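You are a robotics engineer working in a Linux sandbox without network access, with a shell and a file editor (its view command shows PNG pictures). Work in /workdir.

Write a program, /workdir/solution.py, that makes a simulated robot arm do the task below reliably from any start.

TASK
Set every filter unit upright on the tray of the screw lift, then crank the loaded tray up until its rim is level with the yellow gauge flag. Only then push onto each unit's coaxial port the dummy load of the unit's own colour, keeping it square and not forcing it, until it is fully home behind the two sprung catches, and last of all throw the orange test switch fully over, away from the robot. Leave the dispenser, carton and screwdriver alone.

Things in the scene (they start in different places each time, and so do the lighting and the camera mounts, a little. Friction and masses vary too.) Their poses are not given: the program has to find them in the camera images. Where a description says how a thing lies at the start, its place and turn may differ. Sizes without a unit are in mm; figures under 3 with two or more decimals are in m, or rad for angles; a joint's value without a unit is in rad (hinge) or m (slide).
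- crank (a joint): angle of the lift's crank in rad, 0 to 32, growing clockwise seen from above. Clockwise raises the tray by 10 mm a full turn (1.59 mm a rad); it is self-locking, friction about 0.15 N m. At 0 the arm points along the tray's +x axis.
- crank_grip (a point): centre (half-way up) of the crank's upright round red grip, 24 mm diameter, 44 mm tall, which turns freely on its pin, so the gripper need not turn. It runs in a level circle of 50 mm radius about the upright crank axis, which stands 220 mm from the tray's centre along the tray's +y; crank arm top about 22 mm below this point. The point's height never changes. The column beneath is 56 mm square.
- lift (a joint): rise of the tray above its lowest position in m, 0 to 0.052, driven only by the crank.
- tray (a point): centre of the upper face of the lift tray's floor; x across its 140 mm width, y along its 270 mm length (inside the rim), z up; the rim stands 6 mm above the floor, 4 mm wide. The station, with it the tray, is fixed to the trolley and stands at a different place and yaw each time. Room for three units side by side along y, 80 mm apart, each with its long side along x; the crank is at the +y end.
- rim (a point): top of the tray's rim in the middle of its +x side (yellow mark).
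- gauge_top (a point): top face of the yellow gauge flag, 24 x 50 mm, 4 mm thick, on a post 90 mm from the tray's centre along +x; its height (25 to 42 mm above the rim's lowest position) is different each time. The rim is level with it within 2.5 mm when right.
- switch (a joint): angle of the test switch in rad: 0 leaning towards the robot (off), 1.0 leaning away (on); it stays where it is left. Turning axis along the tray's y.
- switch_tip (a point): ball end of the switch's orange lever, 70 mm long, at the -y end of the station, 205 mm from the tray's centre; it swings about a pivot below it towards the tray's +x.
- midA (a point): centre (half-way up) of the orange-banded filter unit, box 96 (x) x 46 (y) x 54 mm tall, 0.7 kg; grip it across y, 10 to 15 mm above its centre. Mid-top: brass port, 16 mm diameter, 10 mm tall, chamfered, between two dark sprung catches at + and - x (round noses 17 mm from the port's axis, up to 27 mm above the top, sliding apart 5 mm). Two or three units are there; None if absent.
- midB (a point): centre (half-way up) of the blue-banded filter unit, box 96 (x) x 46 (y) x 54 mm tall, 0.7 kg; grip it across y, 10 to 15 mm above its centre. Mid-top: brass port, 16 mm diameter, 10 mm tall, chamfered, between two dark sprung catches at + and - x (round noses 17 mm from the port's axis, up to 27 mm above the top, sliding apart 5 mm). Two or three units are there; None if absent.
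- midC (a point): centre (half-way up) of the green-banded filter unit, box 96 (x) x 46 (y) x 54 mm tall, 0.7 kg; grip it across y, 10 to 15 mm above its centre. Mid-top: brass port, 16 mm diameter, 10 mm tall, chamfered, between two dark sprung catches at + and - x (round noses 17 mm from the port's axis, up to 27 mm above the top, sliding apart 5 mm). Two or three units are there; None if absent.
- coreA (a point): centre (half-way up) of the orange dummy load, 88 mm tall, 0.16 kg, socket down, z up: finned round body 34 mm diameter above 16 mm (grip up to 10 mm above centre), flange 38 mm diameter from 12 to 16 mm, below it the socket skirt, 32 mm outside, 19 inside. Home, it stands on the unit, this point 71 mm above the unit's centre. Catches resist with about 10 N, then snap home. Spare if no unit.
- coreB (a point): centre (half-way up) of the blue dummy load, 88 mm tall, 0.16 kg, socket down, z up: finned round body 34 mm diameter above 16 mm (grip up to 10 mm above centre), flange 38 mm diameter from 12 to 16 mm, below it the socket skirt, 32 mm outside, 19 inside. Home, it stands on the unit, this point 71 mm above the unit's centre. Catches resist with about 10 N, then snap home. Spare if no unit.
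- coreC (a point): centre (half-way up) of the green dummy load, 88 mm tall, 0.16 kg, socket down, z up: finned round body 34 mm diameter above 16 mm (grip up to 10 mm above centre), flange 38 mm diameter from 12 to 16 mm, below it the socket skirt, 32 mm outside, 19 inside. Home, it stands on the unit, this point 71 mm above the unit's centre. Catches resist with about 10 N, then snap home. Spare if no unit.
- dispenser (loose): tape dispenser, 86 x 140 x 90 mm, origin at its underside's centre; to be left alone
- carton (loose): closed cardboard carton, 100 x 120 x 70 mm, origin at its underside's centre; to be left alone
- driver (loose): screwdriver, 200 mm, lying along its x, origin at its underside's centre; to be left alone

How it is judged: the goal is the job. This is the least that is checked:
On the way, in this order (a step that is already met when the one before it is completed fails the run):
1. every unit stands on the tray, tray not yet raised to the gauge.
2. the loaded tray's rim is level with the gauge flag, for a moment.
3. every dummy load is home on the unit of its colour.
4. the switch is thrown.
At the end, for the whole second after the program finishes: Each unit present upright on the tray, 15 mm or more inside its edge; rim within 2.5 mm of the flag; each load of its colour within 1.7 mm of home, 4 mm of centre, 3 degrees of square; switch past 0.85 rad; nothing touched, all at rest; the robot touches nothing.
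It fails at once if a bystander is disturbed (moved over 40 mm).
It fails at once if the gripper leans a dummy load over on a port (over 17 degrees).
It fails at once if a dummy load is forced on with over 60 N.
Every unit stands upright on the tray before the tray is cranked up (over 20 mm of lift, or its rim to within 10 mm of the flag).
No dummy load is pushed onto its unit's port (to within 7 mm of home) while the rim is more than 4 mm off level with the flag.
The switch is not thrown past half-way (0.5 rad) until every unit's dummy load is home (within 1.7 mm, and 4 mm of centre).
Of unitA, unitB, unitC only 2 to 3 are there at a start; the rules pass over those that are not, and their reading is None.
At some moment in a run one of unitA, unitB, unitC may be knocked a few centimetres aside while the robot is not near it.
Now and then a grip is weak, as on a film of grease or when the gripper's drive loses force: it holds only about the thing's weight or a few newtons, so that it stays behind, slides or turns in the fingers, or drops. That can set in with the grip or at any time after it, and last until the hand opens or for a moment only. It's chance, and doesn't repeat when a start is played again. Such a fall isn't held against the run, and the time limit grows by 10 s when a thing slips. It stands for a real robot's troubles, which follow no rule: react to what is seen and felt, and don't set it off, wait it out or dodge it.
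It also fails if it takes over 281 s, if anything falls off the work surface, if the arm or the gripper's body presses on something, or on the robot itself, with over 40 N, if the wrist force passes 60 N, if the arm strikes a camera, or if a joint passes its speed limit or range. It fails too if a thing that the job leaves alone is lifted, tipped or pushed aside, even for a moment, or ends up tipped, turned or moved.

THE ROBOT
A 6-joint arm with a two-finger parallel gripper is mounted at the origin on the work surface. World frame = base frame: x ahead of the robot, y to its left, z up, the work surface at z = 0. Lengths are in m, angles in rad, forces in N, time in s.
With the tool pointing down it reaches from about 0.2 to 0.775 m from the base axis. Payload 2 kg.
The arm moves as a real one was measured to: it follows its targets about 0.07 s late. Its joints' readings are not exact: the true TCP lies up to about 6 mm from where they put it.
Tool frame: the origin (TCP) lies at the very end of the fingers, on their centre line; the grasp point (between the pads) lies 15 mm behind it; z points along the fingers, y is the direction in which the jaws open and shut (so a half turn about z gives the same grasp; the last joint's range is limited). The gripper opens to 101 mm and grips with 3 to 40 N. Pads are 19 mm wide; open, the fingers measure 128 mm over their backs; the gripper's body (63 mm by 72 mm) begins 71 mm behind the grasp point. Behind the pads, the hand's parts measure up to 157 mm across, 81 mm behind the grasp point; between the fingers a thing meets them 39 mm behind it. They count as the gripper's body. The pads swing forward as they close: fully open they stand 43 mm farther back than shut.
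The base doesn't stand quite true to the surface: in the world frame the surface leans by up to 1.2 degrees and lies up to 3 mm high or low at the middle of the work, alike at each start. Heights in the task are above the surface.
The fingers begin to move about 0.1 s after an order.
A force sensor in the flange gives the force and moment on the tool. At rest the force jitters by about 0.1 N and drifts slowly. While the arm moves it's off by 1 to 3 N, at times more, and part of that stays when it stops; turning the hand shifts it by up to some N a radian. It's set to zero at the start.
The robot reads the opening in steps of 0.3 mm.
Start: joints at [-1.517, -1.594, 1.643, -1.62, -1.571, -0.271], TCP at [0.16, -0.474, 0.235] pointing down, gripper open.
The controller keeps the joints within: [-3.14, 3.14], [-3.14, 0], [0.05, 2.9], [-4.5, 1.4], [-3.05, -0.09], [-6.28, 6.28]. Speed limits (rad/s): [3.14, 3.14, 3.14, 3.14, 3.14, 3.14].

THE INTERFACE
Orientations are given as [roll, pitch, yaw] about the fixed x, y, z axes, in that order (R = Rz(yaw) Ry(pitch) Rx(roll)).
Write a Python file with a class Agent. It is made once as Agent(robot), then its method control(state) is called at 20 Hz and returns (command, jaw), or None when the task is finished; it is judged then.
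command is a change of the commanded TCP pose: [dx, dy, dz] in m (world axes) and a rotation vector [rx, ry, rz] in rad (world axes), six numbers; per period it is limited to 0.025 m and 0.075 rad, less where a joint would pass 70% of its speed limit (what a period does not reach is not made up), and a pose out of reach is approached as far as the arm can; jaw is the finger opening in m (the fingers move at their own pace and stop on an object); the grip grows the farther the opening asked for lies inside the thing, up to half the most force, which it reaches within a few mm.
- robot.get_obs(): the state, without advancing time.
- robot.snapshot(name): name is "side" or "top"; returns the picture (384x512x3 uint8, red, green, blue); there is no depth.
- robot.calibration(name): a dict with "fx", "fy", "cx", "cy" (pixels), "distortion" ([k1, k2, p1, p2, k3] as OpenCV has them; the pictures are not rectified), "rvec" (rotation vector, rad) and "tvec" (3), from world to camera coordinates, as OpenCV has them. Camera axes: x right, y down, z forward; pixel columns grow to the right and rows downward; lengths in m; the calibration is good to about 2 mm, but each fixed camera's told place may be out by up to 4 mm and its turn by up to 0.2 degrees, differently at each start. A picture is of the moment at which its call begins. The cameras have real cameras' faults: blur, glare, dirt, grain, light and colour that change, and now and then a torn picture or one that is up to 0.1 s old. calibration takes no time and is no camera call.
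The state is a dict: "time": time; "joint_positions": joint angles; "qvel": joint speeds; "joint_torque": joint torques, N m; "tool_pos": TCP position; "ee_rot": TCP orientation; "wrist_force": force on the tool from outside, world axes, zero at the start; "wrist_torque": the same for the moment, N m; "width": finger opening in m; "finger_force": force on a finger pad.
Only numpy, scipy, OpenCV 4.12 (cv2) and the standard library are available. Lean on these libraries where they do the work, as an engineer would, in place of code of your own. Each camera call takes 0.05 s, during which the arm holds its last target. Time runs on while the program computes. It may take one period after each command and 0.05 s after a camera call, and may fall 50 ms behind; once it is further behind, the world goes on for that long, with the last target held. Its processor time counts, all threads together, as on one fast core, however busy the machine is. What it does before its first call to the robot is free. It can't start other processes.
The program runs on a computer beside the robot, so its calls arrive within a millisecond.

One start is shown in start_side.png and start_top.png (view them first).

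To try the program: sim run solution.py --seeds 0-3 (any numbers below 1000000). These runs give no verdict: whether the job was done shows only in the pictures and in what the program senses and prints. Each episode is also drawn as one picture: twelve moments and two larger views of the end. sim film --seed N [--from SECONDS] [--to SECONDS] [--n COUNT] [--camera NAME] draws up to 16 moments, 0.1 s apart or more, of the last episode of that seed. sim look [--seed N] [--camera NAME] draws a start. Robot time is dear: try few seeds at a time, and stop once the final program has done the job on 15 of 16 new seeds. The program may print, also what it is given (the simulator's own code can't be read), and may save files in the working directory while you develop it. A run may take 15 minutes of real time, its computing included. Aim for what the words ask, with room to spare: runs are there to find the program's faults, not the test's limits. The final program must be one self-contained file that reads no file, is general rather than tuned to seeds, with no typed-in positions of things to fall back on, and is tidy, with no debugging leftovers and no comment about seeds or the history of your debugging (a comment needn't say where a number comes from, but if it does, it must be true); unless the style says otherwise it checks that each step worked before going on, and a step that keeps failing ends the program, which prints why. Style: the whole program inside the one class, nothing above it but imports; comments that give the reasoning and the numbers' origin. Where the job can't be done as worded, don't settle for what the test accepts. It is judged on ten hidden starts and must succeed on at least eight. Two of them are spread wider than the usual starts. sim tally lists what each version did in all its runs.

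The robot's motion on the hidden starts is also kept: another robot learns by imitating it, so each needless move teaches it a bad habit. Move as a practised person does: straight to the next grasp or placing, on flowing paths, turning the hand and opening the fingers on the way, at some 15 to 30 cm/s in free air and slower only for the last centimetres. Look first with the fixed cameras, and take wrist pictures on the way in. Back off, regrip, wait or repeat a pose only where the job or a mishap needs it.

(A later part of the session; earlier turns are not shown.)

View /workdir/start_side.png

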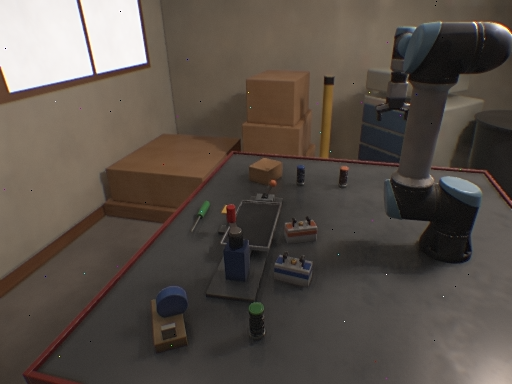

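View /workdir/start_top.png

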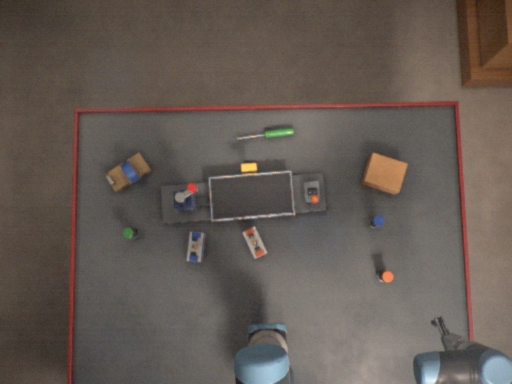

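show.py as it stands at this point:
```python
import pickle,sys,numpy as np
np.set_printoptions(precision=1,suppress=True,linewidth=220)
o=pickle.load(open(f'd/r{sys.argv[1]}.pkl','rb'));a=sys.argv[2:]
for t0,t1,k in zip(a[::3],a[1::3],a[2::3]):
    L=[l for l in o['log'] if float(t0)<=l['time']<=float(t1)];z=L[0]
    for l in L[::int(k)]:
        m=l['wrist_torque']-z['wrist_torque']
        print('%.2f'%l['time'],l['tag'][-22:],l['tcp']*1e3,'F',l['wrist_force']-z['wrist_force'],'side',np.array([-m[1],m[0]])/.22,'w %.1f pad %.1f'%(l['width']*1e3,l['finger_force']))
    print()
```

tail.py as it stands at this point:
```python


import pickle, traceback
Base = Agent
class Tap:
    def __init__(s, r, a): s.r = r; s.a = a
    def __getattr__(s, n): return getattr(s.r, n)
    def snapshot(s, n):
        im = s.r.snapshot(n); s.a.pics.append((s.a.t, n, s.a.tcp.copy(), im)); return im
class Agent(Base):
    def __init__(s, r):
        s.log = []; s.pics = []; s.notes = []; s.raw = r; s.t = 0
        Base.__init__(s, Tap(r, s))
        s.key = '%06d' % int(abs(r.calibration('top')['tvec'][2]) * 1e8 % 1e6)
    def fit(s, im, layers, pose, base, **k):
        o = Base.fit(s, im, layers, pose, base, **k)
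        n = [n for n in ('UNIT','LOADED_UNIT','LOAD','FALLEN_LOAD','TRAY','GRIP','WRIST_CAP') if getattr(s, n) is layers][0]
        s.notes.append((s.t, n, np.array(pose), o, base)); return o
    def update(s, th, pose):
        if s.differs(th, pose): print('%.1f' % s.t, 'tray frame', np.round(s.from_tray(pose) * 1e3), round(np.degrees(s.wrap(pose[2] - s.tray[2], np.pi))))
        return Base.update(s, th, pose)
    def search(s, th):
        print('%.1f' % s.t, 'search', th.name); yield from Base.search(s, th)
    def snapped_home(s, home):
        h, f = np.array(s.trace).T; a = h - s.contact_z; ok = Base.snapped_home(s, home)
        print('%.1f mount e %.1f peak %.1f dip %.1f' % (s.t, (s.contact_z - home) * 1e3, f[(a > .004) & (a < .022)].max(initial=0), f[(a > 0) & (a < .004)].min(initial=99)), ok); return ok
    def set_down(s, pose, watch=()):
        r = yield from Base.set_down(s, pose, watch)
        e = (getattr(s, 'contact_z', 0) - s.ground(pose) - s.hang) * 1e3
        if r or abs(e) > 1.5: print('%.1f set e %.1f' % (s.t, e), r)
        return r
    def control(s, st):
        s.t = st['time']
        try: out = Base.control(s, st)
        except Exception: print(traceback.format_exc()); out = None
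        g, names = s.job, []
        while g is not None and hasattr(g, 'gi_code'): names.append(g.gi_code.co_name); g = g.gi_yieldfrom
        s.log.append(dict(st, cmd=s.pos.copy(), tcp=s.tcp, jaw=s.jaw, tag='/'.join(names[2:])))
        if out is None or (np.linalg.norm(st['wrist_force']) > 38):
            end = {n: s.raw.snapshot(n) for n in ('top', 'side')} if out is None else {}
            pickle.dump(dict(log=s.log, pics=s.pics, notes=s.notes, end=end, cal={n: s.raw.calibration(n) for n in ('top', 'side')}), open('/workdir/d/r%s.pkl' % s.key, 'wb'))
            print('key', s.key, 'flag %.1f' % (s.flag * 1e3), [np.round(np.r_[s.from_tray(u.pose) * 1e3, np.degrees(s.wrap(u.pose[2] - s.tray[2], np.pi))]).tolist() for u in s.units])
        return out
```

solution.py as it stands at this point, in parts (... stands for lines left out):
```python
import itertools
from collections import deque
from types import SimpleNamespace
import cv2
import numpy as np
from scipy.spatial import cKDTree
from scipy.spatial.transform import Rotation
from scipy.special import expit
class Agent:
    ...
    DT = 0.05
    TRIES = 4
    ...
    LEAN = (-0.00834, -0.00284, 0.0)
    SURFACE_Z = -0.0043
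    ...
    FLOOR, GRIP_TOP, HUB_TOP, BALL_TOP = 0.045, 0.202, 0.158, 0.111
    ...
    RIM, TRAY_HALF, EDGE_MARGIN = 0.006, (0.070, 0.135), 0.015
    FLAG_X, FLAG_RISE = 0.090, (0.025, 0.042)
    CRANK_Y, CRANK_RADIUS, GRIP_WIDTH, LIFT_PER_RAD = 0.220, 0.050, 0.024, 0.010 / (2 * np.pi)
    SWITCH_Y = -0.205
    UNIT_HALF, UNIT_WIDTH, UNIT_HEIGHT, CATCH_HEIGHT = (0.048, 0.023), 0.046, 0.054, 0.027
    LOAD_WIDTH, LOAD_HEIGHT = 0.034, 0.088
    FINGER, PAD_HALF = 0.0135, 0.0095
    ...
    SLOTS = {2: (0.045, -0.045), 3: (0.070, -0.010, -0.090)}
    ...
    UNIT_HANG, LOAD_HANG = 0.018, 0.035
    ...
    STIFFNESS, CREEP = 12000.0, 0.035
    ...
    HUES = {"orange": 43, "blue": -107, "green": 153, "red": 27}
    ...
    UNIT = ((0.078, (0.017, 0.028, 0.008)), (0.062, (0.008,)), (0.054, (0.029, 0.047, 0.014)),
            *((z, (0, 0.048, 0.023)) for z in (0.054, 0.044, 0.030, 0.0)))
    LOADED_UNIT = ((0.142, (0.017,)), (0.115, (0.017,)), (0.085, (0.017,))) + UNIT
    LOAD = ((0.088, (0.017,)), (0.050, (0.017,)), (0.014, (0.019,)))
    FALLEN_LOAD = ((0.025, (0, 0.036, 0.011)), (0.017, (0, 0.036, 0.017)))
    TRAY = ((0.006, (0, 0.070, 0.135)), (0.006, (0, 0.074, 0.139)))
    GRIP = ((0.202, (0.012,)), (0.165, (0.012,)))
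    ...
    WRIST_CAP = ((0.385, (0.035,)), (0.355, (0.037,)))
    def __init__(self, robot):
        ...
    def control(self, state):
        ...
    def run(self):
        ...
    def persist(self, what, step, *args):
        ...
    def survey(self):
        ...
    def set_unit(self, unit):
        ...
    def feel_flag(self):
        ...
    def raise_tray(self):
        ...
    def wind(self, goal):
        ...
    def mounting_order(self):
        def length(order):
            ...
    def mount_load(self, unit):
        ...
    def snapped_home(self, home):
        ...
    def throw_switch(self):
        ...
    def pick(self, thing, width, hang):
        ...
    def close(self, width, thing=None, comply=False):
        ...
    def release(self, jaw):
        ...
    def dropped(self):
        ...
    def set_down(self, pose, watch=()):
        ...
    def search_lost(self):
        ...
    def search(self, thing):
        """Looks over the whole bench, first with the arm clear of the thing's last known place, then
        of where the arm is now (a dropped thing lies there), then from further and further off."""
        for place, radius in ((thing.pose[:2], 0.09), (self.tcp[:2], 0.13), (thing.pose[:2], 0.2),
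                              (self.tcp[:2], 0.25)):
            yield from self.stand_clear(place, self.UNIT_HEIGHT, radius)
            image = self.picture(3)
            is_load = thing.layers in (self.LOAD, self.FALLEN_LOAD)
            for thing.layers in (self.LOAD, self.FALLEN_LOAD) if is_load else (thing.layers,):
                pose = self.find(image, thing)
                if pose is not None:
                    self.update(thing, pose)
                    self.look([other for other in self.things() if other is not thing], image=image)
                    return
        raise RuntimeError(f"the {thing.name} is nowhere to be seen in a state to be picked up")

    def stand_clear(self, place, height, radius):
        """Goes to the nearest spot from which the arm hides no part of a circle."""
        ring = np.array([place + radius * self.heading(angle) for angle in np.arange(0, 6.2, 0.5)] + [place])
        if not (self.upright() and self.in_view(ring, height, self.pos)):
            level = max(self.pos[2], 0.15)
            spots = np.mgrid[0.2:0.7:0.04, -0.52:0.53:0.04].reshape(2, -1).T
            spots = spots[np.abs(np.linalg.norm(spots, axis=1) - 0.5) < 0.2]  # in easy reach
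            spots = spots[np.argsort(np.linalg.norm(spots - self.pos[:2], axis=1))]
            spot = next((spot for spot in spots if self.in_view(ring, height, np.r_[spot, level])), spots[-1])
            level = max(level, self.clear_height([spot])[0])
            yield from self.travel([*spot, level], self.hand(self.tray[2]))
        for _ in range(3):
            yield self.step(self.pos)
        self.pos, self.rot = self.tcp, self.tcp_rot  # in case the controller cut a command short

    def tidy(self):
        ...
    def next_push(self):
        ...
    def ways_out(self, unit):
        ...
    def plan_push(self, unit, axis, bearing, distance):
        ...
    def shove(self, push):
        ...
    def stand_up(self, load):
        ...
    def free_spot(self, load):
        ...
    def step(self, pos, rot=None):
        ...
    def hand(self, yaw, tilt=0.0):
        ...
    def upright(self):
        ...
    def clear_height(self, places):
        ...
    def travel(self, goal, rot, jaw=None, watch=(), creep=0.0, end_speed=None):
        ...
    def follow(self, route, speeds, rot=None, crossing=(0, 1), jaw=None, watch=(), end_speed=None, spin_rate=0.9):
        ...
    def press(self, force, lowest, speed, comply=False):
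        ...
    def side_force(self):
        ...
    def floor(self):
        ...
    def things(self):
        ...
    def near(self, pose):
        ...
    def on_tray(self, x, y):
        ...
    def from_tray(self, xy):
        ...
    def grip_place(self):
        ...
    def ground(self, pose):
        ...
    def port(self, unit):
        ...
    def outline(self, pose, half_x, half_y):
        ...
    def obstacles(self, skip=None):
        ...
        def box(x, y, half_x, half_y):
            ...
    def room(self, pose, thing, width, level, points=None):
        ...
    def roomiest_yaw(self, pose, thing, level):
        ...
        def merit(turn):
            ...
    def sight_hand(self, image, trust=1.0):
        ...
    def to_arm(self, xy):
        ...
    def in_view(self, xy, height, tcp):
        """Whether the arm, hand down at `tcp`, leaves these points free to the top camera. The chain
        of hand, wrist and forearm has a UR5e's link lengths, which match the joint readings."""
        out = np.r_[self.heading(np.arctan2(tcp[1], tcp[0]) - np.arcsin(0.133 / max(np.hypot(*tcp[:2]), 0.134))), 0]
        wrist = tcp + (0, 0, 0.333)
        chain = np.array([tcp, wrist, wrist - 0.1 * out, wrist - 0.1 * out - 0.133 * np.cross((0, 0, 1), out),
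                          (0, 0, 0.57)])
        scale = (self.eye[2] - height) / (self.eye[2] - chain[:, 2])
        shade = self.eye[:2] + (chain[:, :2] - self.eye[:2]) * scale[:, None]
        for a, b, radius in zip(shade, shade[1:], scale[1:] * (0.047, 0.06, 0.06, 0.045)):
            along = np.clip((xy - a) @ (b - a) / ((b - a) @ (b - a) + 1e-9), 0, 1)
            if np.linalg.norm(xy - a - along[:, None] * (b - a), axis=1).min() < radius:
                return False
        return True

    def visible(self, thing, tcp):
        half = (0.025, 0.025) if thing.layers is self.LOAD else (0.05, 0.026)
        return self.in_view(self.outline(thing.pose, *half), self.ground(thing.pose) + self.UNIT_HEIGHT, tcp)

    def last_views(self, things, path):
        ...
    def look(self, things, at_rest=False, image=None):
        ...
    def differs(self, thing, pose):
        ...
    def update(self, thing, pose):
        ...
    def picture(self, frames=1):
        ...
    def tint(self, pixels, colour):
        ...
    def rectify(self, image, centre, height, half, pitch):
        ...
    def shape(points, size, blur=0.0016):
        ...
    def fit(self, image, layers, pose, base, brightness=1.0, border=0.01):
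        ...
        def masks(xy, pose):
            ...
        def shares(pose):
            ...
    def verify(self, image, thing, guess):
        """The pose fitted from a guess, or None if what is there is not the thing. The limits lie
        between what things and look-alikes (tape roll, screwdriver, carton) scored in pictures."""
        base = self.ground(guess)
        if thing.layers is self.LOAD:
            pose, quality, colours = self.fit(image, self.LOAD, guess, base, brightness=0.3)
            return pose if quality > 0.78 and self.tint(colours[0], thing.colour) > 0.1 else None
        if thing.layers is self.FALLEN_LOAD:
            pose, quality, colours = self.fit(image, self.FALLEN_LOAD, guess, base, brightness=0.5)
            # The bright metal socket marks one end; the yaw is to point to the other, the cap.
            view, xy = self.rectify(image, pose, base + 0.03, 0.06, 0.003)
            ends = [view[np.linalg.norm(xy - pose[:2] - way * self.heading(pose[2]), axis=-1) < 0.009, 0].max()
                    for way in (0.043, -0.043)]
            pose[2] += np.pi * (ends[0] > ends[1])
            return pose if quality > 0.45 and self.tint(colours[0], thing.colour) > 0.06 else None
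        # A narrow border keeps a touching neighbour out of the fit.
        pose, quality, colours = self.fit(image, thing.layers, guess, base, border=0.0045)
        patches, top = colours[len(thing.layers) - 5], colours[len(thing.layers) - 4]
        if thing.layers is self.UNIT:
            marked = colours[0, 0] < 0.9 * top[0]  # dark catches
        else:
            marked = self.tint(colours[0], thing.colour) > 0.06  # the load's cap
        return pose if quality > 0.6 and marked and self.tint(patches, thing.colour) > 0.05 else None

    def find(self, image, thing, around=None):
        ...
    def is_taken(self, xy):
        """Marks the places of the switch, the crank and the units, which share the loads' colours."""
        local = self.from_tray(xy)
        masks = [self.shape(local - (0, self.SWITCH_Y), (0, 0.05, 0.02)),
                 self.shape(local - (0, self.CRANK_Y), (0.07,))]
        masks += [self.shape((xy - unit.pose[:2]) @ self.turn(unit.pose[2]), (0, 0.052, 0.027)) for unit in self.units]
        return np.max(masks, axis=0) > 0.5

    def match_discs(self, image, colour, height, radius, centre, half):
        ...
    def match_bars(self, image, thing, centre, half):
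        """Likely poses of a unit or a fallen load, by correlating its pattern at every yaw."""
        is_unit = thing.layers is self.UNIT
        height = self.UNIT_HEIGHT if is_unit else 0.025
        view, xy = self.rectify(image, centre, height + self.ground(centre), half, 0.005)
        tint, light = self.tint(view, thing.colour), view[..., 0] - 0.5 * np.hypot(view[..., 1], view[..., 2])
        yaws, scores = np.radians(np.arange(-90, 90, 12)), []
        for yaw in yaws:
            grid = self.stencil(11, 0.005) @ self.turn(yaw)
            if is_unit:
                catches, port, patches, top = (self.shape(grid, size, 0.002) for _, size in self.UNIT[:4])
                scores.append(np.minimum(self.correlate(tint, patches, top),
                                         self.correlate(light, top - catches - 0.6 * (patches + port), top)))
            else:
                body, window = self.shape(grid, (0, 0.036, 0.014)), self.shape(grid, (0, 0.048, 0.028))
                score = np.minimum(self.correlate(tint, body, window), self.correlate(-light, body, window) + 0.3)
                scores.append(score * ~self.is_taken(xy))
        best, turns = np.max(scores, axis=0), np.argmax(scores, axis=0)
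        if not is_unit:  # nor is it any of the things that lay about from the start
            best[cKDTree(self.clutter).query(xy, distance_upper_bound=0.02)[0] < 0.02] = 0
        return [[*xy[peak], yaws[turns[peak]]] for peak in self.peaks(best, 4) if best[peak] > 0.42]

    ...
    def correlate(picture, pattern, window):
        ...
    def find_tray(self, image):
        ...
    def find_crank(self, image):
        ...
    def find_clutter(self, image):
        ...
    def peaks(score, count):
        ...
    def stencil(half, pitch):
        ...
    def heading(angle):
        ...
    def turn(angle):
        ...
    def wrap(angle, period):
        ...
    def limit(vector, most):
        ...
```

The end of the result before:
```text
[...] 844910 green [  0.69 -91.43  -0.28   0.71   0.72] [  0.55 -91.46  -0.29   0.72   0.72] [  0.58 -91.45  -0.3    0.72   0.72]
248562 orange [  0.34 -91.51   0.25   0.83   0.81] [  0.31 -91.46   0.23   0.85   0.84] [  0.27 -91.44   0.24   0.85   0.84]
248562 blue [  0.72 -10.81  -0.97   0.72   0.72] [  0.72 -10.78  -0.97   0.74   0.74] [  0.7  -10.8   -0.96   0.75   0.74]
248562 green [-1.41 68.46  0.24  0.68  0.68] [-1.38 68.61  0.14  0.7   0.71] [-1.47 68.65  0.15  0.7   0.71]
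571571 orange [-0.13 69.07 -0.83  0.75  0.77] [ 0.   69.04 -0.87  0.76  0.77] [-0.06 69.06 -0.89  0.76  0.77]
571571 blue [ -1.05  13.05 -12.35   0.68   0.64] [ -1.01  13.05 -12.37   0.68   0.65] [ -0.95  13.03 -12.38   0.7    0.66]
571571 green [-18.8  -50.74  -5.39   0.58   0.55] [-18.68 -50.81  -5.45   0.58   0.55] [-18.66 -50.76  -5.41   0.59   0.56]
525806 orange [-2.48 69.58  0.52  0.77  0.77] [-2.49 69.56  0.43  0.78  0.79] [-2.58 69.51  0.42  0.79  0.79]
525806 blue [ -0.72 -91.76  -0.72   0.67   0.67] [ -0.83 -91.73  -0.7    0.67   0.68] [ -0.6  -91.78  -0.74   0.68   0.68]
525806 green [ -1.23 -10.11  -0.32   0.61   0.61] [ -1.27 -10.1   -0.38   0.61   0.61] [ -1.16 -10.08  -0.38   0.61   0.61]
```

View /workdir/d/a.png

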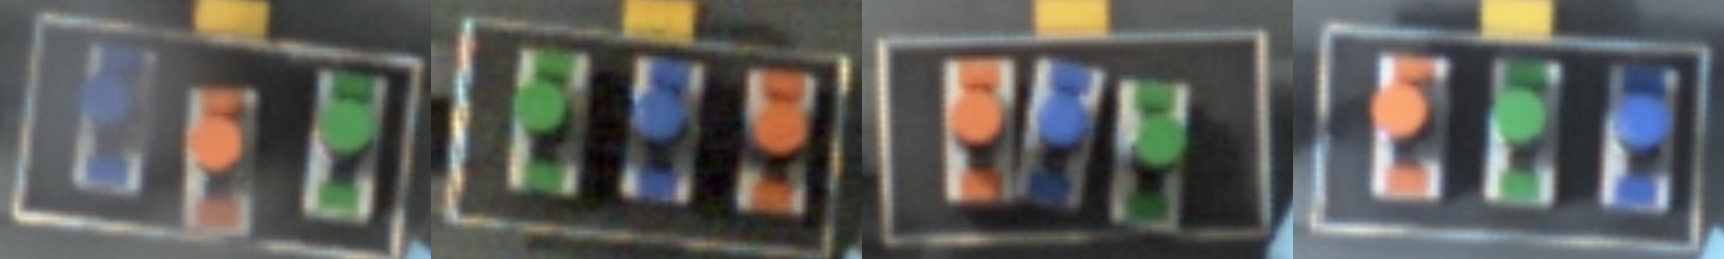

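```bash
cd /workdir; python3 - <<'E'
s=open('solution.py').read()
def R(a,b,n=1):
    global s
    assert s.count(a)==n,(a,s.count(a)); s=s.replace(a,b)
R('''        for a, b, radius in zip(shade, shade[1:], scale[1:] * (0.047, 0.06, 0.06, 0.045)):
            along = np.clip((xy - a) @ (b - a) / ((b - a) @ (b - a) + 1e-9), 0, 1)
            if np.linalg.norm(xy - a - along[:, None] * (b - a), axis=1).min() < radius:
                return False
        return True
''','''        free = True
        for a, b, radius in zip(shade, shade[1:], scale[1:] * (0.047, 0.06, 0.06, 0.045)):
            along = np.clip((xy - a) @ (b - a) / ((b - a) @ (b - a) + 1e-9), 0, 1)
            free = free & (np.linalg.norm(xy - a - along[..., None] * (b - a), axis=-1) > radius)
        return free
''')
R("Whether the arm, hand down at `tcp`, leaves these points free","Which of these points the arm, hand down at `tcp`, leaves free")
R(" to the top camera. The chain\n        of hand"," to the top camera. The chain\n        of hand")
R("self.in_view(ring, height, self.pos))","self.in_view(ring, height, self.pos).all())")
R("np.r_[spot, level])), spots[-1])","np.r_[spot, level]).all()), spots[-1])")
R("self.ground(thing.pose) + self.UNIT_HEIGHT, tcp)\n","self.ground(thing.pose) + self.UNIT_HEIGHT, tcp).all()\n")
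R("(self.LOAD, self.FALLEN_LOAD) if is_load","(self.FALLEN_LOAD, self.LOAD) if is_load")
R('''            return pose if quality > 0.78 and self.tint(colours[0], thing.colour) > 0.1 else None
''','''            good = quality > 0.78 and self.tint(colours[0], thing.colour) > 0.1
            return pose if good and not self.is_taken(pose[:2]) else None
''')
R('''            return pose if quality > 0.45 and self.tint(colours[0], thing.colour) > 0.06 else None
        # A narrow border keeps a touching neighbour out of the fit.
        pose, quality, colours = self.fit(image, thing.layers, guess, base, border=0.0045)
        patches, top = colours[len(thing.layers) - 5], colours[len(thing.layers) - 4]
        if thing.layers is self.UNIT:
            marked = colours[0, 0] < 0.9 * top[0]  # dark catches
        else:
            marked = self.tint(colours[0], thing.colour) > 0.06  # the load's cap
        return pose if quality > 0.6 and marked and self.tint(patches, thing.colour) > 0.05 else None
''','''            body = view[self.shape((xy - pose[:2]) @ self.turn(pose[2]), (0, 0.03, 0.013)) > 0.5, 0].mean()
            good = quality > 0.58 and self.tint(colours[0], thing.colour) > 0.06 and max(ends) > 1.3 * body
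            return pose if good else None
        # A narrow border keeps a touching neighbour out of the fit. A mounted load's shadow mottles
        # the white top, so then brightness counts less.
        bare = thing.layers is self.UNIT
        pose, quality, colours = self.fit(image, thing.layers, guess, base, 1.0 if bare else 0.5, border=0.0045)
        patches, top = colours[len(thing.layers) - 5], colours[len(thing.layers) - 4]
        if bare:
            good = quality > 0.58 and colours[0, 0] < 0.9 * top[0]  # dark catches
        else:
            good = quality > 0.5 and self.tint(colours[0], thing.colour) > 0.06  # the load's cap
        return pose if good and self.tint(patches, thing.colour) > 0.05 else None
''')
R('''"""Marks the places of the switch, the crank and the units, which share the loads' colours."""''','''"""Marks the places of the switch, the crank, the units and the robot: they share the loads' colours."""''')
R("self.shape(local - (0, self.CRANK_Y), (0.07,))]","self.shape(local - (0, self.CRANK_Y), (0.06,)), self.shape(xy, (0.195,))]")
R('''                score = np.minimum(self.correlate(tint, body, window), self.correlate(-light, body, window) + 0.3)
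                scores.append(score * ~self.is_taken(xy))
''','''                scores.append(np.minimum(self.correlate(tint, body, window), self.correlate(-light, body, window) + 0.3))
''')
R('''        if not is_unit:  # nor is it any of the things that lay about from the start
            best[cKDTree(self.clutter).query(xy, distance_upper_bound=0.02)[0] < 0.02] = 0
''','''        if not is_unit:  # any coloured bar resembles a fallen load, so known ones are ruled out
            cluttered = cKDTree(self.clutter).query(xy, distance_upper_bound=0.02)[0] < 0.02
            best[cluttered | self.is_taken(xy) | ~self.in_view(xy, height, self.tcp)] = 0
''')
open('solution.py','w').write(s)
E
OMP_NUM_THREADS=1 python3 off.py | sed 's/np.float64//g' | cut -c1-190 | tail -44;  cat solution.py tail.py > dev.py; sim run dev.py --seeds 0,3,6,7,8
```

```text
0 0.82 ['orange', 'blue', 'green'] ou0.88+ bu0.82+ gu0.86+ ol0.98+ bl0.95+ gl0.95+ | ol0.33- ol0.2- ol0.13- ol0.01- bl0.37- bl0.39- bl0.08- bl0.28- gl0.33- gl0.43- gl0.35- gl0.42-
1 0.81 ['orange', 'blue'] ou0.85+ bu0.89+ gu0.04- ol0.97+ bl0.97+ | ol0.34- ol0.21- ol0.05- ol0.33- bl0.32- bl0.18- bl0.3- bl0.25-
2 0.79 ['orange', 'blue', 'green'] ou0.81+ bu0.84+ gu0.8+ ol0.98+ bl0.96+ gl0.96+ | ol0.33- ol0.11- ol0.12- ol0.28- bl0.31- bl0.26- bl0.05- bl0.23- gl0.28- gl0.37- gl0.33- gl0.27-
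3 0.81 ['orange', 'blue', 'green'] ou0.87+ bu0.86+ gu0.77+ ol0.98+ bl0.96+ gl0.94+ | ol0.34- ol0.16- ol0.4- ol0.33- bl0.31- bl0.29- bl0.21- bl0.28- gl0.3- gl0.19- gl0.22- gl0.43-
4 0.82 ['orange', 'blue', 'green'] ou0.9+ bu0.86+ gu0.85+ ol0.98+ bl0.87+ gl0.97+ | ol0.33- ol0.11- ol0.35- ol0.4- bl0.32- bl0.32- bl0.34- bl0.26- gl0.31- gl0.29- gl0.27- gl0.27-
5 0.84 ['orange', 'blue', 'green'] ou0.82+ bu0.83+ gu0.79+ ol0.98+ bl0.99+ gl0.97+ | ol0.35- ol0.1- ol0.2- ol0.09- bl0.31- bl0.32- bl0.23- bl0.17- gl0.33- gl0.14- gl0.43- gl0.14-
6 0.83 ['blue', 'green'] ou0.22- ou0.3- bu0.83+ gu0.77+ bl0.96+ gl0.91+ | bl0.32- bl0.11- bl0.33- bl0.39- gl0.33- gl0.36- gl0.24- gl0.27-
7 0.83 ['orange', 'blue', 'green'] ou0.85+ bu0.74+ gu0.83+ ol0.97+ bl0.97+ gl0.96+ | ol0.34- ol0.23- ol0.11- ol0.27- bl0.34- bl0.31- bl0.37- bl0.32- gl0.31- gl0.35- gl0.25- gl0.43-
8 0.80 ['orange', 'blue', 'green'] ou0.86+ bu0.88+ gu0.86+ ol0.99+ bl0.94+ gl0.97+ | ol0.34- ol0.32- ol0.25- ol0.14- bl0.34- bl0.24- bl0.21- bl0.21- gl0.32- gl0.34- gl0.23- gl0.21-
9 0.82 ['orange', 'blue', 'green'] ou0.92+ bu0.88+ gu0.89+ ol0.94+ bl0.91+ gl0.91+ | ol0.22- ol0.3- ol0.32- ol0.29- bl0.31- bl0.2- bl0.21- gl0.35- gl0.3- gl0.2- gl0.14-
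10 0.81 ['blue', 'green'] ou0.44- bu0.86+ gu0.73+ bl0.97+ gl0.96+ | bl0.33- bl0.61+ gl0.32- gl0.33- gl0.53-
11 0.80 ['orange', 'green'] ou0.91+ gu0.83+ ol0.98+ gl0.95+ | ol0.33- ol0.04- ol0.5- ol0.31- gl0.34- gl0.07- gl0.17- gl0.33-
12 0.82 ['blue', 'green'] ou0.26- ou0.47- bu0.88+ gu0.85+ bl0.96+ gl0.96+ | bl0.3- bl0.17- bl0.24- bl0.17- gl0.3- gl0.29- gl0.08- gl0.26-
13 0.79 ['orange', 'green'] ou0.88+ gu0.81+ ol0.99+ gl0.93+ | ol0.32- ol0.18- ol0.0- ol0.36- gl0.32- gl0.33- gl0.3- gl0.28-
14 0.81 ['orange', 'blue'] ou0.83+ bu0.83+ gu0.43- gu0.68- gu0.14- ol0.98+ bl0.97+ | ol0.33- ol0.09- ol0.17- ol0.2- bl0.35- bl0.4- bl0.24- bl0.25-
15 0.81 ['orange', 'blue', 'green'] ou0.81+ bu0.87+ gu0.81+ ol0.98+ bl0.96+ gl0.97+ | ol0.3- ol0.07- ol0.44- ol0.17- bl0.35- bl0.32- bl0.25- bl0.26- gl0.34- gl0.52- gl0.09- gl0.45-
16 0.82 ['orange', 'blue', 'green'] ou0.88+ bu0.83+ gu0.84+ ol0.97+ bl0.96+ gl0.96+ | ol0.44- ol0.31- ol0.31- ol0.11- bl0.34- bl0.34- bl0.37- bl0.28- gl0.31- gl0.31- gl0.41- gl0.41-
17 0.77 ['orange', 'green'] ou0.83+ gu0.88+ ol0.98+ gl0.97+ | ol0.34- ol0.22- ol0.17- ol0.04- gl0.34- gl0.36- gl0.37- gl0.28-
18 0.77 ['orange', 'green'] ou0.87+ gu0.86+ ol0.97+ gl0.96+ | ol0.32- ol0.28- ol0.27- ol0.07- gl0.3- gl0.34- gl0.25- gl0.18-
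19 0.81 ['orange', 'blue', 'green'] ou0.89+ bu0.86+ gu0.85+ ol0.98+ bl0.97+ gl0.97+ | ol0.29- ol0.14- ol0.25- ol0.25- bl0.33- bl0.09- bl0.27- bl0.2- gl0.25- gl0.23- gl0.25- gl0.19-
orange 3 [0.382 0.355 0.   ] [('ol', (0.91), '-'), ('ol', (0.7), '-'), ('ol', (0.52), '-'), ('ol', (0.41), '-'), ('ol', (0.86), '+')] 0.04
orange 2 [0.391 0.39  4.245] [('ol', (0.76), '+')] 0.22
blue 3 None [('bl', (0.62), '-'), ('bl', (0.76), '-'), ('bl', (0.77), '-'), ('bl', (0.64), '-'), ('bl', (0.85), '-'), ('bl', (0.53), '-')] 0.04
blue 2 [ 0.478 -0.208  2.098] [('bl', (0.86), '+')] 0.22
green 3 None [('gl', (0.62), '-'), ('gl', (0.56), '-'), ('gl', (0.44), '-'), ('gl', (0.59), '-'), ('gl', (0.53), '-'), ('gl', (0.43), '-')] 0.04
green 2 [ 0.201 -0.159  2.861] [('gl', (0.7), '+')] 0.22
orange 3 [0.628 0.299 0.   ] [('ol', (0.88), '+')] 0.02
orange 2 [0.242 0.183 2.59 ] [('ol', (0.77), '+')] 0.22
blue 3 [ 0.434 -0.381  0.   ] [('bl', (0.96), '+')] 0.02
blue 2 None [('bl', (0.32), '-'), ('bl', (0.34), '-'), ('bl', (0.24), '-'), ('bl', (0.15), '-')] 0.24
green 3 [0.341 0.294 0.   ] [('gl', (0.93), '+')] 0.02
green 2 None [('gl', (0.3), '-'), ('gl', (0.3), '-'), ('gl', (0.28), '-'), ('gl', (0.28), '-')] 0.24
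844910 orange (array([-20.111,  -4.999]), (5.1)) ('ou', (0.9), '+') 1 0.012
844910 blue (array([-0.466, 71.725]), (-0.4)) ('bu', (0.77), '+') 2 0.014
844910 green (array([  1.301, -91.255]), (-0.3)) ('gu', (0.81), '+') 3 0.009
248562 orange (array([  0.237, -91.702]), (0.1)) ('ou', (0.9), '+') 1 0.014
248562 blue (array([  0.838, -10.931]), (-1.1)) ('bu', (0.84), '+') 2 0.009
248562 green (array([-1.677, 68.041]), (0.6)) ('gu', (0.8), '+') 3 0.010
571571 orange (array([-0.055, 69.169]), (-0.9)) ('ou', (0.88), '+') 1 0.013
571571 blue (array([-1.473, 12.774]), (-11.7)) ('bu', (0.81), '+') 2 0.015
571571 green (array([-17.442, -51.284]), (-5.8)) ('gu', (0.71), '+') 3 0.015
525806 orange (array([-2.272, 69.605]), (0.5)) ('ou', (0.89), '+') 1 0.010
525806 blue (array([ -0.334, -91.658]), (-0.8)) ('bu', (0.82), '+') 2 0.009
525806 green (array([-1.065, -9.8  ]), (-0.1)) ('gu', (0.77), '+') 3 0.011
seed 0: ran (1.83 s, 0.28 s of it while the program computed)
  peaks (forces smoothed over 0.04 s; joint_speed as a share of its limit): {'wrist_N': 0.02, 'joint_speed': 0.0}
  printed:
    Traceback (most recent call last):
      File "/workdir/dev.py", line 1058, in control
        try: out = Base.control(s, st)
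                   ~~~~~~~~~~~~^^^^^^^
      File "/workdir/dev.py", line 97, in control
        return next(self.job), self.jaw
               ~~~~^^^^^^^^^^
      File "/workdir/dev.py", line 107, in run
        self.survey()
        ~~~~~~~~~~~^^
      File "/workdir/dev.py", line 146, in survey
        unit.pose = self.find(image, unit)
                    ~~~~~~~~~^^^^^^^^^^^^^
      File "/workdir/dev.py", line 914, in find
        return next((pose for pose in poses if pose is not None), None)
      File "/workdir/dev.py", line 914, in <genexpr>
        return next((pose for pose in poses if pose is not None), None)
                                      ^^^^^
      File "/workdir/dev.py", line 913, in <genexpr>
        poses = (self.verify(image, thing, np.array(guess)) for guess in guesses)
                 ~~~~~~~~~~~^^^^^^^^^^^^^^^^^^^^^^^^^^^^^^^
      File "/workdir/dev.py", line 893, in verify
        pose, quality, colours = self.fit(image, thing.layers, guess, base, 1.0 if bare else 0.5, border=0.0045)
                                 ~~~~~~~~^^^^^^^^^^^^^^^^^^^^^^^^^^^^^^^^^^^^^^^^^^^^^^^^^^^^^^^^^^^^^^^^^^^^^^^
    TypeError: Agent.fit() takes 5 positional arguments but 6 were given
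    
    key 844910 flag 93.0 []
seed 3: ran (1.83 s, 0.28 s of it while the program computed)
  peaks (forces smoothed over 0.04 s; joint_speed as a share of its limit): {'wrist_N': 0.02, 'joint_speed': 0.0}
  printed:
    Traceback (most recent call last):
      File "/workdir/dev.py", line 1058, in control
        try: out = Base.control(s, st)
                   ~~~~~~~~~~~~^^^^^^^
      File "/workdir/dev.py", line 97, in control
        return next(self.job), self.jaw
               ~~~~^^^^^^^^^^
      File "/workdir/dev.py", line 107, in run
        self.survey()
        ~~~~~~~~~~~^^
      File "/workdir/dev.py", line 146, in survey
        unit.pose = self.find(image, unit)
                    ~~~~~~~~~^^^^^^^^^^^^^
      File "/workdir/dev.py", line 914, in find
        return next((pose for pose in poses if pose is not None), None)
      File "/workdir/dev.py", line 914, in <genexpr>
        return next((pose for pose in poses if pose is not None), None)
                                      ^^^^^
      File "/workdir/dev.py", line 913, in <genexpr>
        poses = (self.verify(image, thing, np.array(guess)) for guess in guesses)
                 ~~~~~~~~~~~^^^^^^^^^^^^^^^^^^^^^^^^^^^^^^^
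      File "/workdir/dev.py", line 893, in verify
        pose, quality, colours = self.fit(image, thing.layers, guess, base, 1.0 if bare else 0.5, border=0.0045)
                                 ~~~~~~~~^^^^^^^^^^^^^^^^^^^^^^^^^^^^^^^^^^^^^^^^^^^^^^^^^^^^^^^^^^^^^^^^^^^^^^^
    TypeError: Agent.fit() takes 5 positional arguments but 6 were given
    
    key 571571 flag 93.0 []
seed 6: ran (1.87 s, 0.32 s of it while the program computed)
  peaks (forces smoothed over 0.04 s; joint_speed as a share of its limit): {'wrist_N': 0.02, 'joint_speed': 0.0}
  printed:
    Traceback (most recent call last):
      File "/workdir/dev.py", line 1058, in control
        try: out = Base.control(s, st)
                   ~~~~~~~~~~~~^^^^^^^
      File "/workdir/dev.py", line 97, in control
        return next(self.job), self.jaw
               ~~~~^^^^^^^^^^
      File "/workdir/dev.py", line 107, in run
        self.survey()
        ~~~~~~~~~~~^^
      File "/workdir/dev.py", line 146, in survey
        unit.pose = self.find(image, unit)
                    ~~~~~~~~~^^^^^^^^^^^^^
      File "/workdir/dev.py", line 914, in find
        return next((pose for pose in poses if pose is not None), None)
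      File "/workdir/dev.py", line 914, in <genexpr>
        return next((pose for pose in poses if pose is not None), None)
                                      ^^^^^
      File "/workdir/dev.py", line 913, in <genexpr>
        poses = (self.verify(image, thing, np.array(guess)) for guess in guesses)
                 ~~~~~~~~~~~^^^^^^^^^^^^^^^^^^^^^^^^^^^^^^^
      File "/workdir/dev.py", line 893, in verify
        pose, quality, colours = self.fit(image, thing.layers, guess, base, 1.0 if bare else 0.5, border=0.0045)
                                 ~~~~~~~~^^^^^^^^^^^^^^^^^^^^^^^^^^^^^^^^^^^^^^^^^^^^^^^^^^^^^^^^^^^^^^^^^^^^^^^
    TypeError: Agent.fit() takes 5 positional arguments but 6 were given
    
    key 857367 flag 93.0 []
seed 7: ran (1.84 s, 0.29 s of it while the program computed)
  peaks (forces smoothed over 0.04 s; joint_speed as a share of its limit): {'wrist_N': 0.02, 'joint_speed': 0.0}
  printed:
    Traceback (most recent call last):
      File "/workdir/dev.py", line 1058, in control
        try: out = Base.control(s, st)
                   ~~~~~~~~~~~~^^^^^^^
      File "/workdir/dev.py", line 97, in control
        return next(self.job), self.jaw
               ~~~~^^^^^^^^^^
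      File "/workdir/dev.py", line 107, in run
        self.survey()
        ~~~~~~~~~~~^^
      File "/workdir/dev.py", line 146, in survey
        unit.pose = self.find(image, unit)
                    ~~~~~~~~~^^^^^^^^^^^^^
      File "/workdir/dev.py", line 914, in find
        return next((pose for pose in poses if pose is not None), None)
      File "/workdir/dev.py", line 914, in <genexpr>
        return next((pose for pose in poses if pose is not None), None)
                                      ^^^^^
      File "/workdir/dev.py", line 913, in <genexpr>
        poses = (self.verify(image, thing, np.array(guess)) for guess in guesses)
                 ~~~~~~~~~~~^^^^^^^^^^^^^^^^^^^^^^^^^^^^^^^
      File "/workdir/dev.py", line 893, in verify
        pose, quality, colours = self.fit(image, thing.layers, guess, base, 1.0 if bare else 0.5, border=0.0045)
                                 ~~~~~~~~^^^^^^^^^^^^^^^^^^^^^^^^^^^^^^^^^^^^^^^^^^^^^^^^^^^^^^^^^^^^^^^^^^^^^^^
    TypeError: Agent.fit() takes 5 positional arguments but 6 were given
    
    key 163826 flag 93.0 []
seed 8: ran (1.82 s, 0.27 s of it while the program computed)
  peaks (forces smoothed over 0.04 s; joint_speed as a share of its limit): {'wrist_N': 0.02, 'joint_speed': 0.0}
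  printed:
    Traceback (most recent call last):
      File "/workdir/dev.py", line 1058, in control
        try: out = Base.control(s, st)
                   ~~~~~~~~~~~~^^^^^^^
      File "/workdir/dev.py", line 97, in control
        return next(self.job), self.jaw
               ~~~~^^^^^^^^^^
      File "/workdir/dev.py", line 107, in run
        self.survey()
        ~~~~~~~~~~~^^
      File "/workdir/dev.py", line 146, in survey
        unit.pose = self.find(image, unit)
                    ~~~~~~~~~^^^^^^^^^^^^^
      File "/workdir/dev.py", line 914, in find
        return next((pose for pose in poses if pose is not None), None)
      File "/workdir/dev.py", line 914, in <genexpr>
        return next((pose for pose in poses if pose is not None), None)
                                      ^^^^^
      File "/workdir/dev.py", line 913, in <genexpr>
        poses = (self.verify(image, thing, np.array(guess)) for guess in guesses)
                 ~~~~~~~~~~~^^^^^^^^^^^^^^^^^^^^^^^^^^^^^^^
      File "/workdir/dev.py", line 893, in verify
        pose, quality, colours = self.fit(image, thing.layers, guess, base, 1.0 if bare else 0.5, border=0.0045)
                                 ~~~~~~~~^^^^^^^^^^^^^^^^^^^^^^^^^^^^^^^^^^^^^^^^^^^^^^^^^^^^^^^^^^^^^^^^^^^^^^^
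    TypeError: Agent.fit() takes 5 positional arguments but 6 were given
    
    key 117437 flag 93.0 []
5 run
```

```bash
cd /workdir; cat > ed.py <<'E'
s=open('solution.py').read()
def R(a,b,n=1):
    global s
    assert s.count(a)==n,(a,s.count(a)); s=s.replace(a,b)
def W(): open('solution.py','w').write(s)
E
python3 - <<'E'
exec(open('ed.py').read())
R("good = quality > 0.58 and self.tint(colours[0], thing.colour) > 0.06 and max(ends)","good = quality > 0.66 and self.tint(colours[0], thing.colour) > 0.06 and max(ends)")
R('''            good = quality > 0.58 and colours[0, 0] < 0.9 * top[0]  # dark catches
        else:
            good = quality > 0.5 and self.tint(colours[0], thing.colour) > 0.06  # the load's cap
        return pose if good and''','''            marked = colours[0, 0] < 0.9 * top[0]  # dark catches
        else:
            marked = self.tint(colours[0], thing.colour) > 0.06  # the load's cap
        return pose if quality > 0.58 and marked and''')
R('''        masks = [self.shape(local - (0, self.SWITCH_Y), (0, 0.05, 0.02)),
''','''        parallax = (self.eye[2] - self.LOAD_HEIGHT) / (self.eye[2] - self.GRIP_TOP)
        grip = self.eye[:2] + (self.grip_place() - self.eye[:2]) * parallax
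        masks = [self.shape(local - (0, self.SWITCH_Y), (0, 0.05, 0.02)), self.shape(xy - grip, (0.02,)),
''')
W()
E
sed -i 's/def fit(s, im, layers, pose, base, \*\*k)/def fit(s, im, layers, pose, base, *a, **k)/; s/Base.fit(s, im, layers, pose, base, \*\*k)/Base.fit(s, im, layers, pose, base, *a, **k)/' tail.py
cat solution.py tail.py > dev.py; sim run dev.py --seeds 0
```

```text
seed 0: ran (38.85 s, 1.7 s of it while the program computed)
  peaks (forces smoothed over 0.04 s; joint_speed as a share of its limit): {'wrist_N': 21.2, 'joint_speed': 0.25}
  printed:
    7.4 set e 1.7 None
    While mounting the blue load: dropped.
    33.7 search blue unit
    Stopped: the blue unit is nowhere to be seen in a state to be picked up.
    key 844910 flag 86.7 [[-1.0, -12.0, -1.0], [1.0, -90.0, -1.0], [-1.0, 70.0, -1.0]]
seed 0 drawn, picture: /workdir/pics/film_41_0.png
1 run
```

```bash
cd /workdir; python3 show.py 844910 32.4 34.2 1 6.4 7.4 1; python3 - <<'E'
import pickle,cv2,numpy as np
np.set_printoptions(precision=3,suppress=True,linewidth=200)
o=pickle.load(open('/workdir/d/r844910.pkl','rb'))
for t,n,g,(p,q,c),b in o['notes']:
    if t>30: print('%.2f'%t,n,g,p,'%.2f'%q)
P=[p for p in o['pics'] if p[0]>33];print([p[0] for p in P])
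c=lambda im:cv2.resize(im[100:300,80:380,::-1],None,fx=2.2,fy=2.2,interpolation=cv2.INTER_CUBIC)
cv2.imwrite('/workdir/d/a.png',np.vstack([np.hstack([c(P[0][3]),c(P[-7][3])]),np.hstack([c(o['end']['top']),c(o['end']['side'])])]))
E
```

View /workdir/d/a.png

```text
32.41 oad/pick/travel/follow [576.7 425.8  43.2] F [0. 0. 0.] side [-0.  0.] w 60.9 pad 0.0
32.46 oad/pick/travel/follow [576.7 425.8  39.9] F [-0.8 -0.8  0.6] side [-0.1 -0.2] w 60.9 pad 0.0
32.51 oad/pick/travel/follow [576.8 425.8  37.7] F [-0.4 -0.9  0.2] side [-0.  -0.2] w 60.9 pad 0.0
32.56 oad/pick/travel/follow [576.8 425.8  36.1] F [-0.4 -1.5  0.7] side [-0.  -0.2] w 60.9 pad 0.0
32.61 mount_load/pick/close [576.8 425.8  35.3] F [-0.5 -2.1  1. ] side [-0.  -0.3] w 60.9 pad 0.0
32.66 mount_load/pick/close [576.8 425.9  35. ] F [-0.2 -2.1  1.1] side [-0.  -0.3] w 60.9 pad 0.0
32.71 mount_load/pick/close [576.9 425.9  34.9] F [-0.5 -1.8  1.3] side [ 0.  -0.2] w 60.9 pad 0.0
32.81 mount_load/pick/close [576.9 425.9  35. ] F [-0.5 -1.7  1.3] side [ 0.1 -0.2] w 49.8 pad 0.0
32.86 mount_load/pick/close [576.9 425.9  35. ] F [-0.6 -1.7  1.4] side [-0.1 -0.2] w 43.4 pad 0.0
32.91 mount_load/pick/close [576.9 425.9  35. ] F [-0.7 -1.7  1.5] side [-0.1 -0.3] w 37.0 pad 0.2
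32.96 mount_load/pick/close [577.  425.7  35.1] F [-0.1 -3.7  3.8] side [-0.1 -3. ] w 33.5 pad 20.3
33.01 mount_load/pick/close [577.  425.7  35.2] F [-1.2 -3.3  3.6] side [-0.8 -2.6] w 33.5 pad 20.2
33.06 unt_load/travel/follow [577.  425.7  35.2] F [-1.2 -3.2  3.6] side [-0.8 -2.6] w 33.5 pad 20.2
33.11 unt_load/travel/follow [577.  425.7  35.2] F [-0.5 -4.6  1.2] side [ 0.3 -2.2] w 33.2 pad 18.9
33.16 unt_load/travel/follow [576.8 425.8  35.5] F [-0.  -1.3 -0.6] side [-0.  -0.3] w 33.5 pad 15.5
33.21 unt_load/travel/follow [576.6 425.8  36.8] F [ 0.3 -0.8 -1.1] side [0.  0.2] w 33.5 pad 12.9
33.26 unt_load/travel/follow [576.5 425.8  40. ] F [ 0.6 -0.6 -2.1] side [0.  0.3] w 33.5 pad 12.5
33.31 unt_load/travel/follow [576.5 425.8  45.6] F [ 0.2  0.  -1.9] side [0.1 0.3] w 33.5 pad 12.4
33.36 unt_load/travel/follow [576.5 425.8  53.3] F [ 0.7 -1.2 -0.7] side [0.1 0.2] w 33.5 pad 12.4
33.41 unt_load/travel/follow [576.7 425.8  62.5] F [-0.1 -1.6 -1.1] side [-0.1 -0.3] w 33.5 pad 9.3
33.46 unt_load/travel/follow [576.8 425.8  72.5] F [-0.4  0.  -1.5] side [-0.1 -0.2] w 33.2 pad 11.5
33.51 unt_load/travel/follow [576.8 425.9  82.6] F [-1.4 -0.4 -0.7] side [-0.2 -0.1] w 32.2 pad 11.0
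33.56 unt_load/travel/follow [576.9 425.9  92.8] F [ 0.3 -2.   0.3] side [ 0.  -0.2] w 24.9 pad 0.0
33.61 unt_load/travel/follow [577.  426.  102.5] F [ 0.8 -0.7  1.7] side [ 0.  -0.2] w 23.9 pad 0.0
33.66 unt_load/travel/follow [577.2 426.1 110.4] F [ 0.4 -1.5  2. ] side [-0.  -0.2] w 23.9 pad 0.0
33.71 rch/search/stand_clear [577.3 426.1 115.3] F [ 0.  -0.8  1.7] side [ 0.  -0.1] w 23.9 pad 0.0
33.76 rch/search/stand_clear [577.2 426.1 117.5] F [-0.4 -0.6  0.7] side [ 0.  -0.1] w 23.9 pad 0.0
33.81 rch/search/stand_clear [577.1 426.  117.9] F [-0.3 -0.8  0.7] side [-0.1 -0.1] w 23.9 pad 0.0
33.86 nd_clear/travel/follow [577.  426.  117.7] F [-0.4 -1.   0.6] side [-0.1 -0.1] w 23.9 pad 0.0

6.41 set_down/travel/follow [640.2 101.3  91. ] F [0. 0. 0.] side [-0.  0.] w 45.6 pad 21.3
6.46 set_down/travel/follow [640.3 102.   87.5] F [-0.4 -0.4 -0.2] side [-0.2 -0.7] w 45.6 pad 21.3
6.51 set_down/travel/follow [640.4 102.1  85. ] F [-1.1 -1.1  0.4] side [-0.3 -1.1] w 45.6 pad 21.3
6.56 set_down/travel/follow [640.5 102.   83.2] F [-1.  -1.4  0.3] side [-0.3 -1.2] w 45.6 pad 21.3
6.61 set_down/travel/follow [640.6 102.   81.5] F [-0.4 -0.7  0.6] side [-0.3 -1.3] w 45.6 pad 21.3
6.66 set_down/travel/follow [640.6 101.9  79.7] F [ 0.3 -0.2  0.9] side [-0.2 -1.2] w 45.6 pad 21.3
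6.71 set_down/travel/follow [640.6 101.9  78. ] F [ 0.3 -0.1  0.8] side [-0.2 -1.2] w 45.6 pad 21.3
6.76 set_down/travel/follow [640.6 101.9  76.3] F [-0.7 -0.5  0.7] side [-0.4 -1.2] w 45.6 pad 21.3
6.81 set_down/travel/follow [640.6 101.9  74.5] F [-0.6 -0.9  0.4] side [-0.4 -1.2] w 45.6 pad 21.3
6.86 set_down/travel/follow [640.6 101.9  72.8] F [-0.4 -0.4  0.6] side [-0.3 -1.2] w 45.6 pad 21.3
6.91 et_down/set_down/press [640.6 101.9  71.3] F [-0.7 -0.1  1.2] side [-0.3 -1.1] w 45.6 pad 21.3
6.96 et_down/set_down/press [640.6 101.9  69.9] F [-0.7 -0.8  0.7] side [-0.4 -1.2] w 45.6 pad 21.3
7.01 et_down/set_down/press [640.5 101.9  68.8] F [-0.6 -0.9  0.5] side [-0.4 -1.2] w 45.6 pad 21.3
7.06 et_down/set_down/press [640.6 101.9  67.9] F [-0.6 -0.8  0.7] side [-0.3 -1.2] w 45.6 pad 21.3
7.11 et_down/set_down/press [640.7 101.9  67.5] F [-7.1  0.7 16.8] side [-9.7 -0.9] w 45.6 pad 22.7
7.16 _down/set_down/release [640.8 101.9  67.5] F [-3.9 -0.1 10.6] side [-5.6 -1.9] w 45.6 pad 21.8
7.21 _down/set_down/release [640.7 101.9  67.9] F [-0.6 -0.2  0.7] side [-0.6 -1. ] w 45.6 pad 21.2
7.31 _down/set_down/release [641.  101.9  68.5] F [-0.  -0.8  7.3] side [-0.4 -1.2] w 50.7 pad 0.0
7.36 nit/pick/travel/follow [641.1 101.9  68.7] F [-0.2 -1.   7.1] side [-0.5 -1.3] w 57.1 pad 0.0

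30.46 WRIST_CAP [0.615 0.275 0.   ] [0.615 0.28  0.   ] 0.77
30.46 UNIT [ 0.632  0.025 -0.127] [ 0.632  0.025 -0.13 ] 0.84
30.46 UNIT [ 0.624 -0.053 -0.132] [ 0.624 -0.053 -0.136] 0.86
30.46 LOAD [ 0.479 -0.007  0.   ] [ 0.479 -0.007  0.   ] 0.98
30.46 LOAD [ 0.566 -0.431  0.   ] [ 0.566 -0.431  0.   ] 0.95
32.71 WRIST_CAP [0.577 0.426 0.   ] [0.578 0.43  0.   ] 0.95
32.71 UNIT [ 0.632  0.025 -0.13 ] [ 0.632  0.025 -0.132] 0.79
32.71 UNIT [ 0.624 -0.053 -0.136] [ 0.624 -0.053 -0.137] 0.89
32.71 UNIT [ 0.642  0.106 -0.136] [ 0.642  0.106 -0.134] 0.74
32.71 LOAD [ 0.479 -0.007  0.   ] [ 0.479 -0.007  0.   ] 0.98
32.71 LOAD [ 0.566 -0.431  0.   ] [ 0.566 -0.431  0.   ] 0.95
33.86 UNIT [ 0.64  -0.055 -0.105] [ 0.635 -0.054 -0.143] 0.42
35.46 UNIT [ 0.64  -0.055 -0.105] [ 0.632 -0.054 -0.131] 0.49
35.46 UNIT [ 0.345  0.63  -1.571] [ 0.344  0.648 -1.62 ] 0.93
35.98 UNIT [ 0.64  -0.055 -0.105] [ 0.632 -0.054 -0.131] 0.49
35.98 UNIT [ 0.345  0.63  -1.571] [ 0.344  0.649 -1.621] 0.94
37.10 UNIT [ 0.64  -0.055 -0.105] [ 0.633 -0.054 -0.13 ] 0.46
[33.8583, 33.8583, 33.8583, 35.4583, 35.4583, 35.4583, 35.975, 35.975, 35.975, 37.1, 37.1, 37.1]
```

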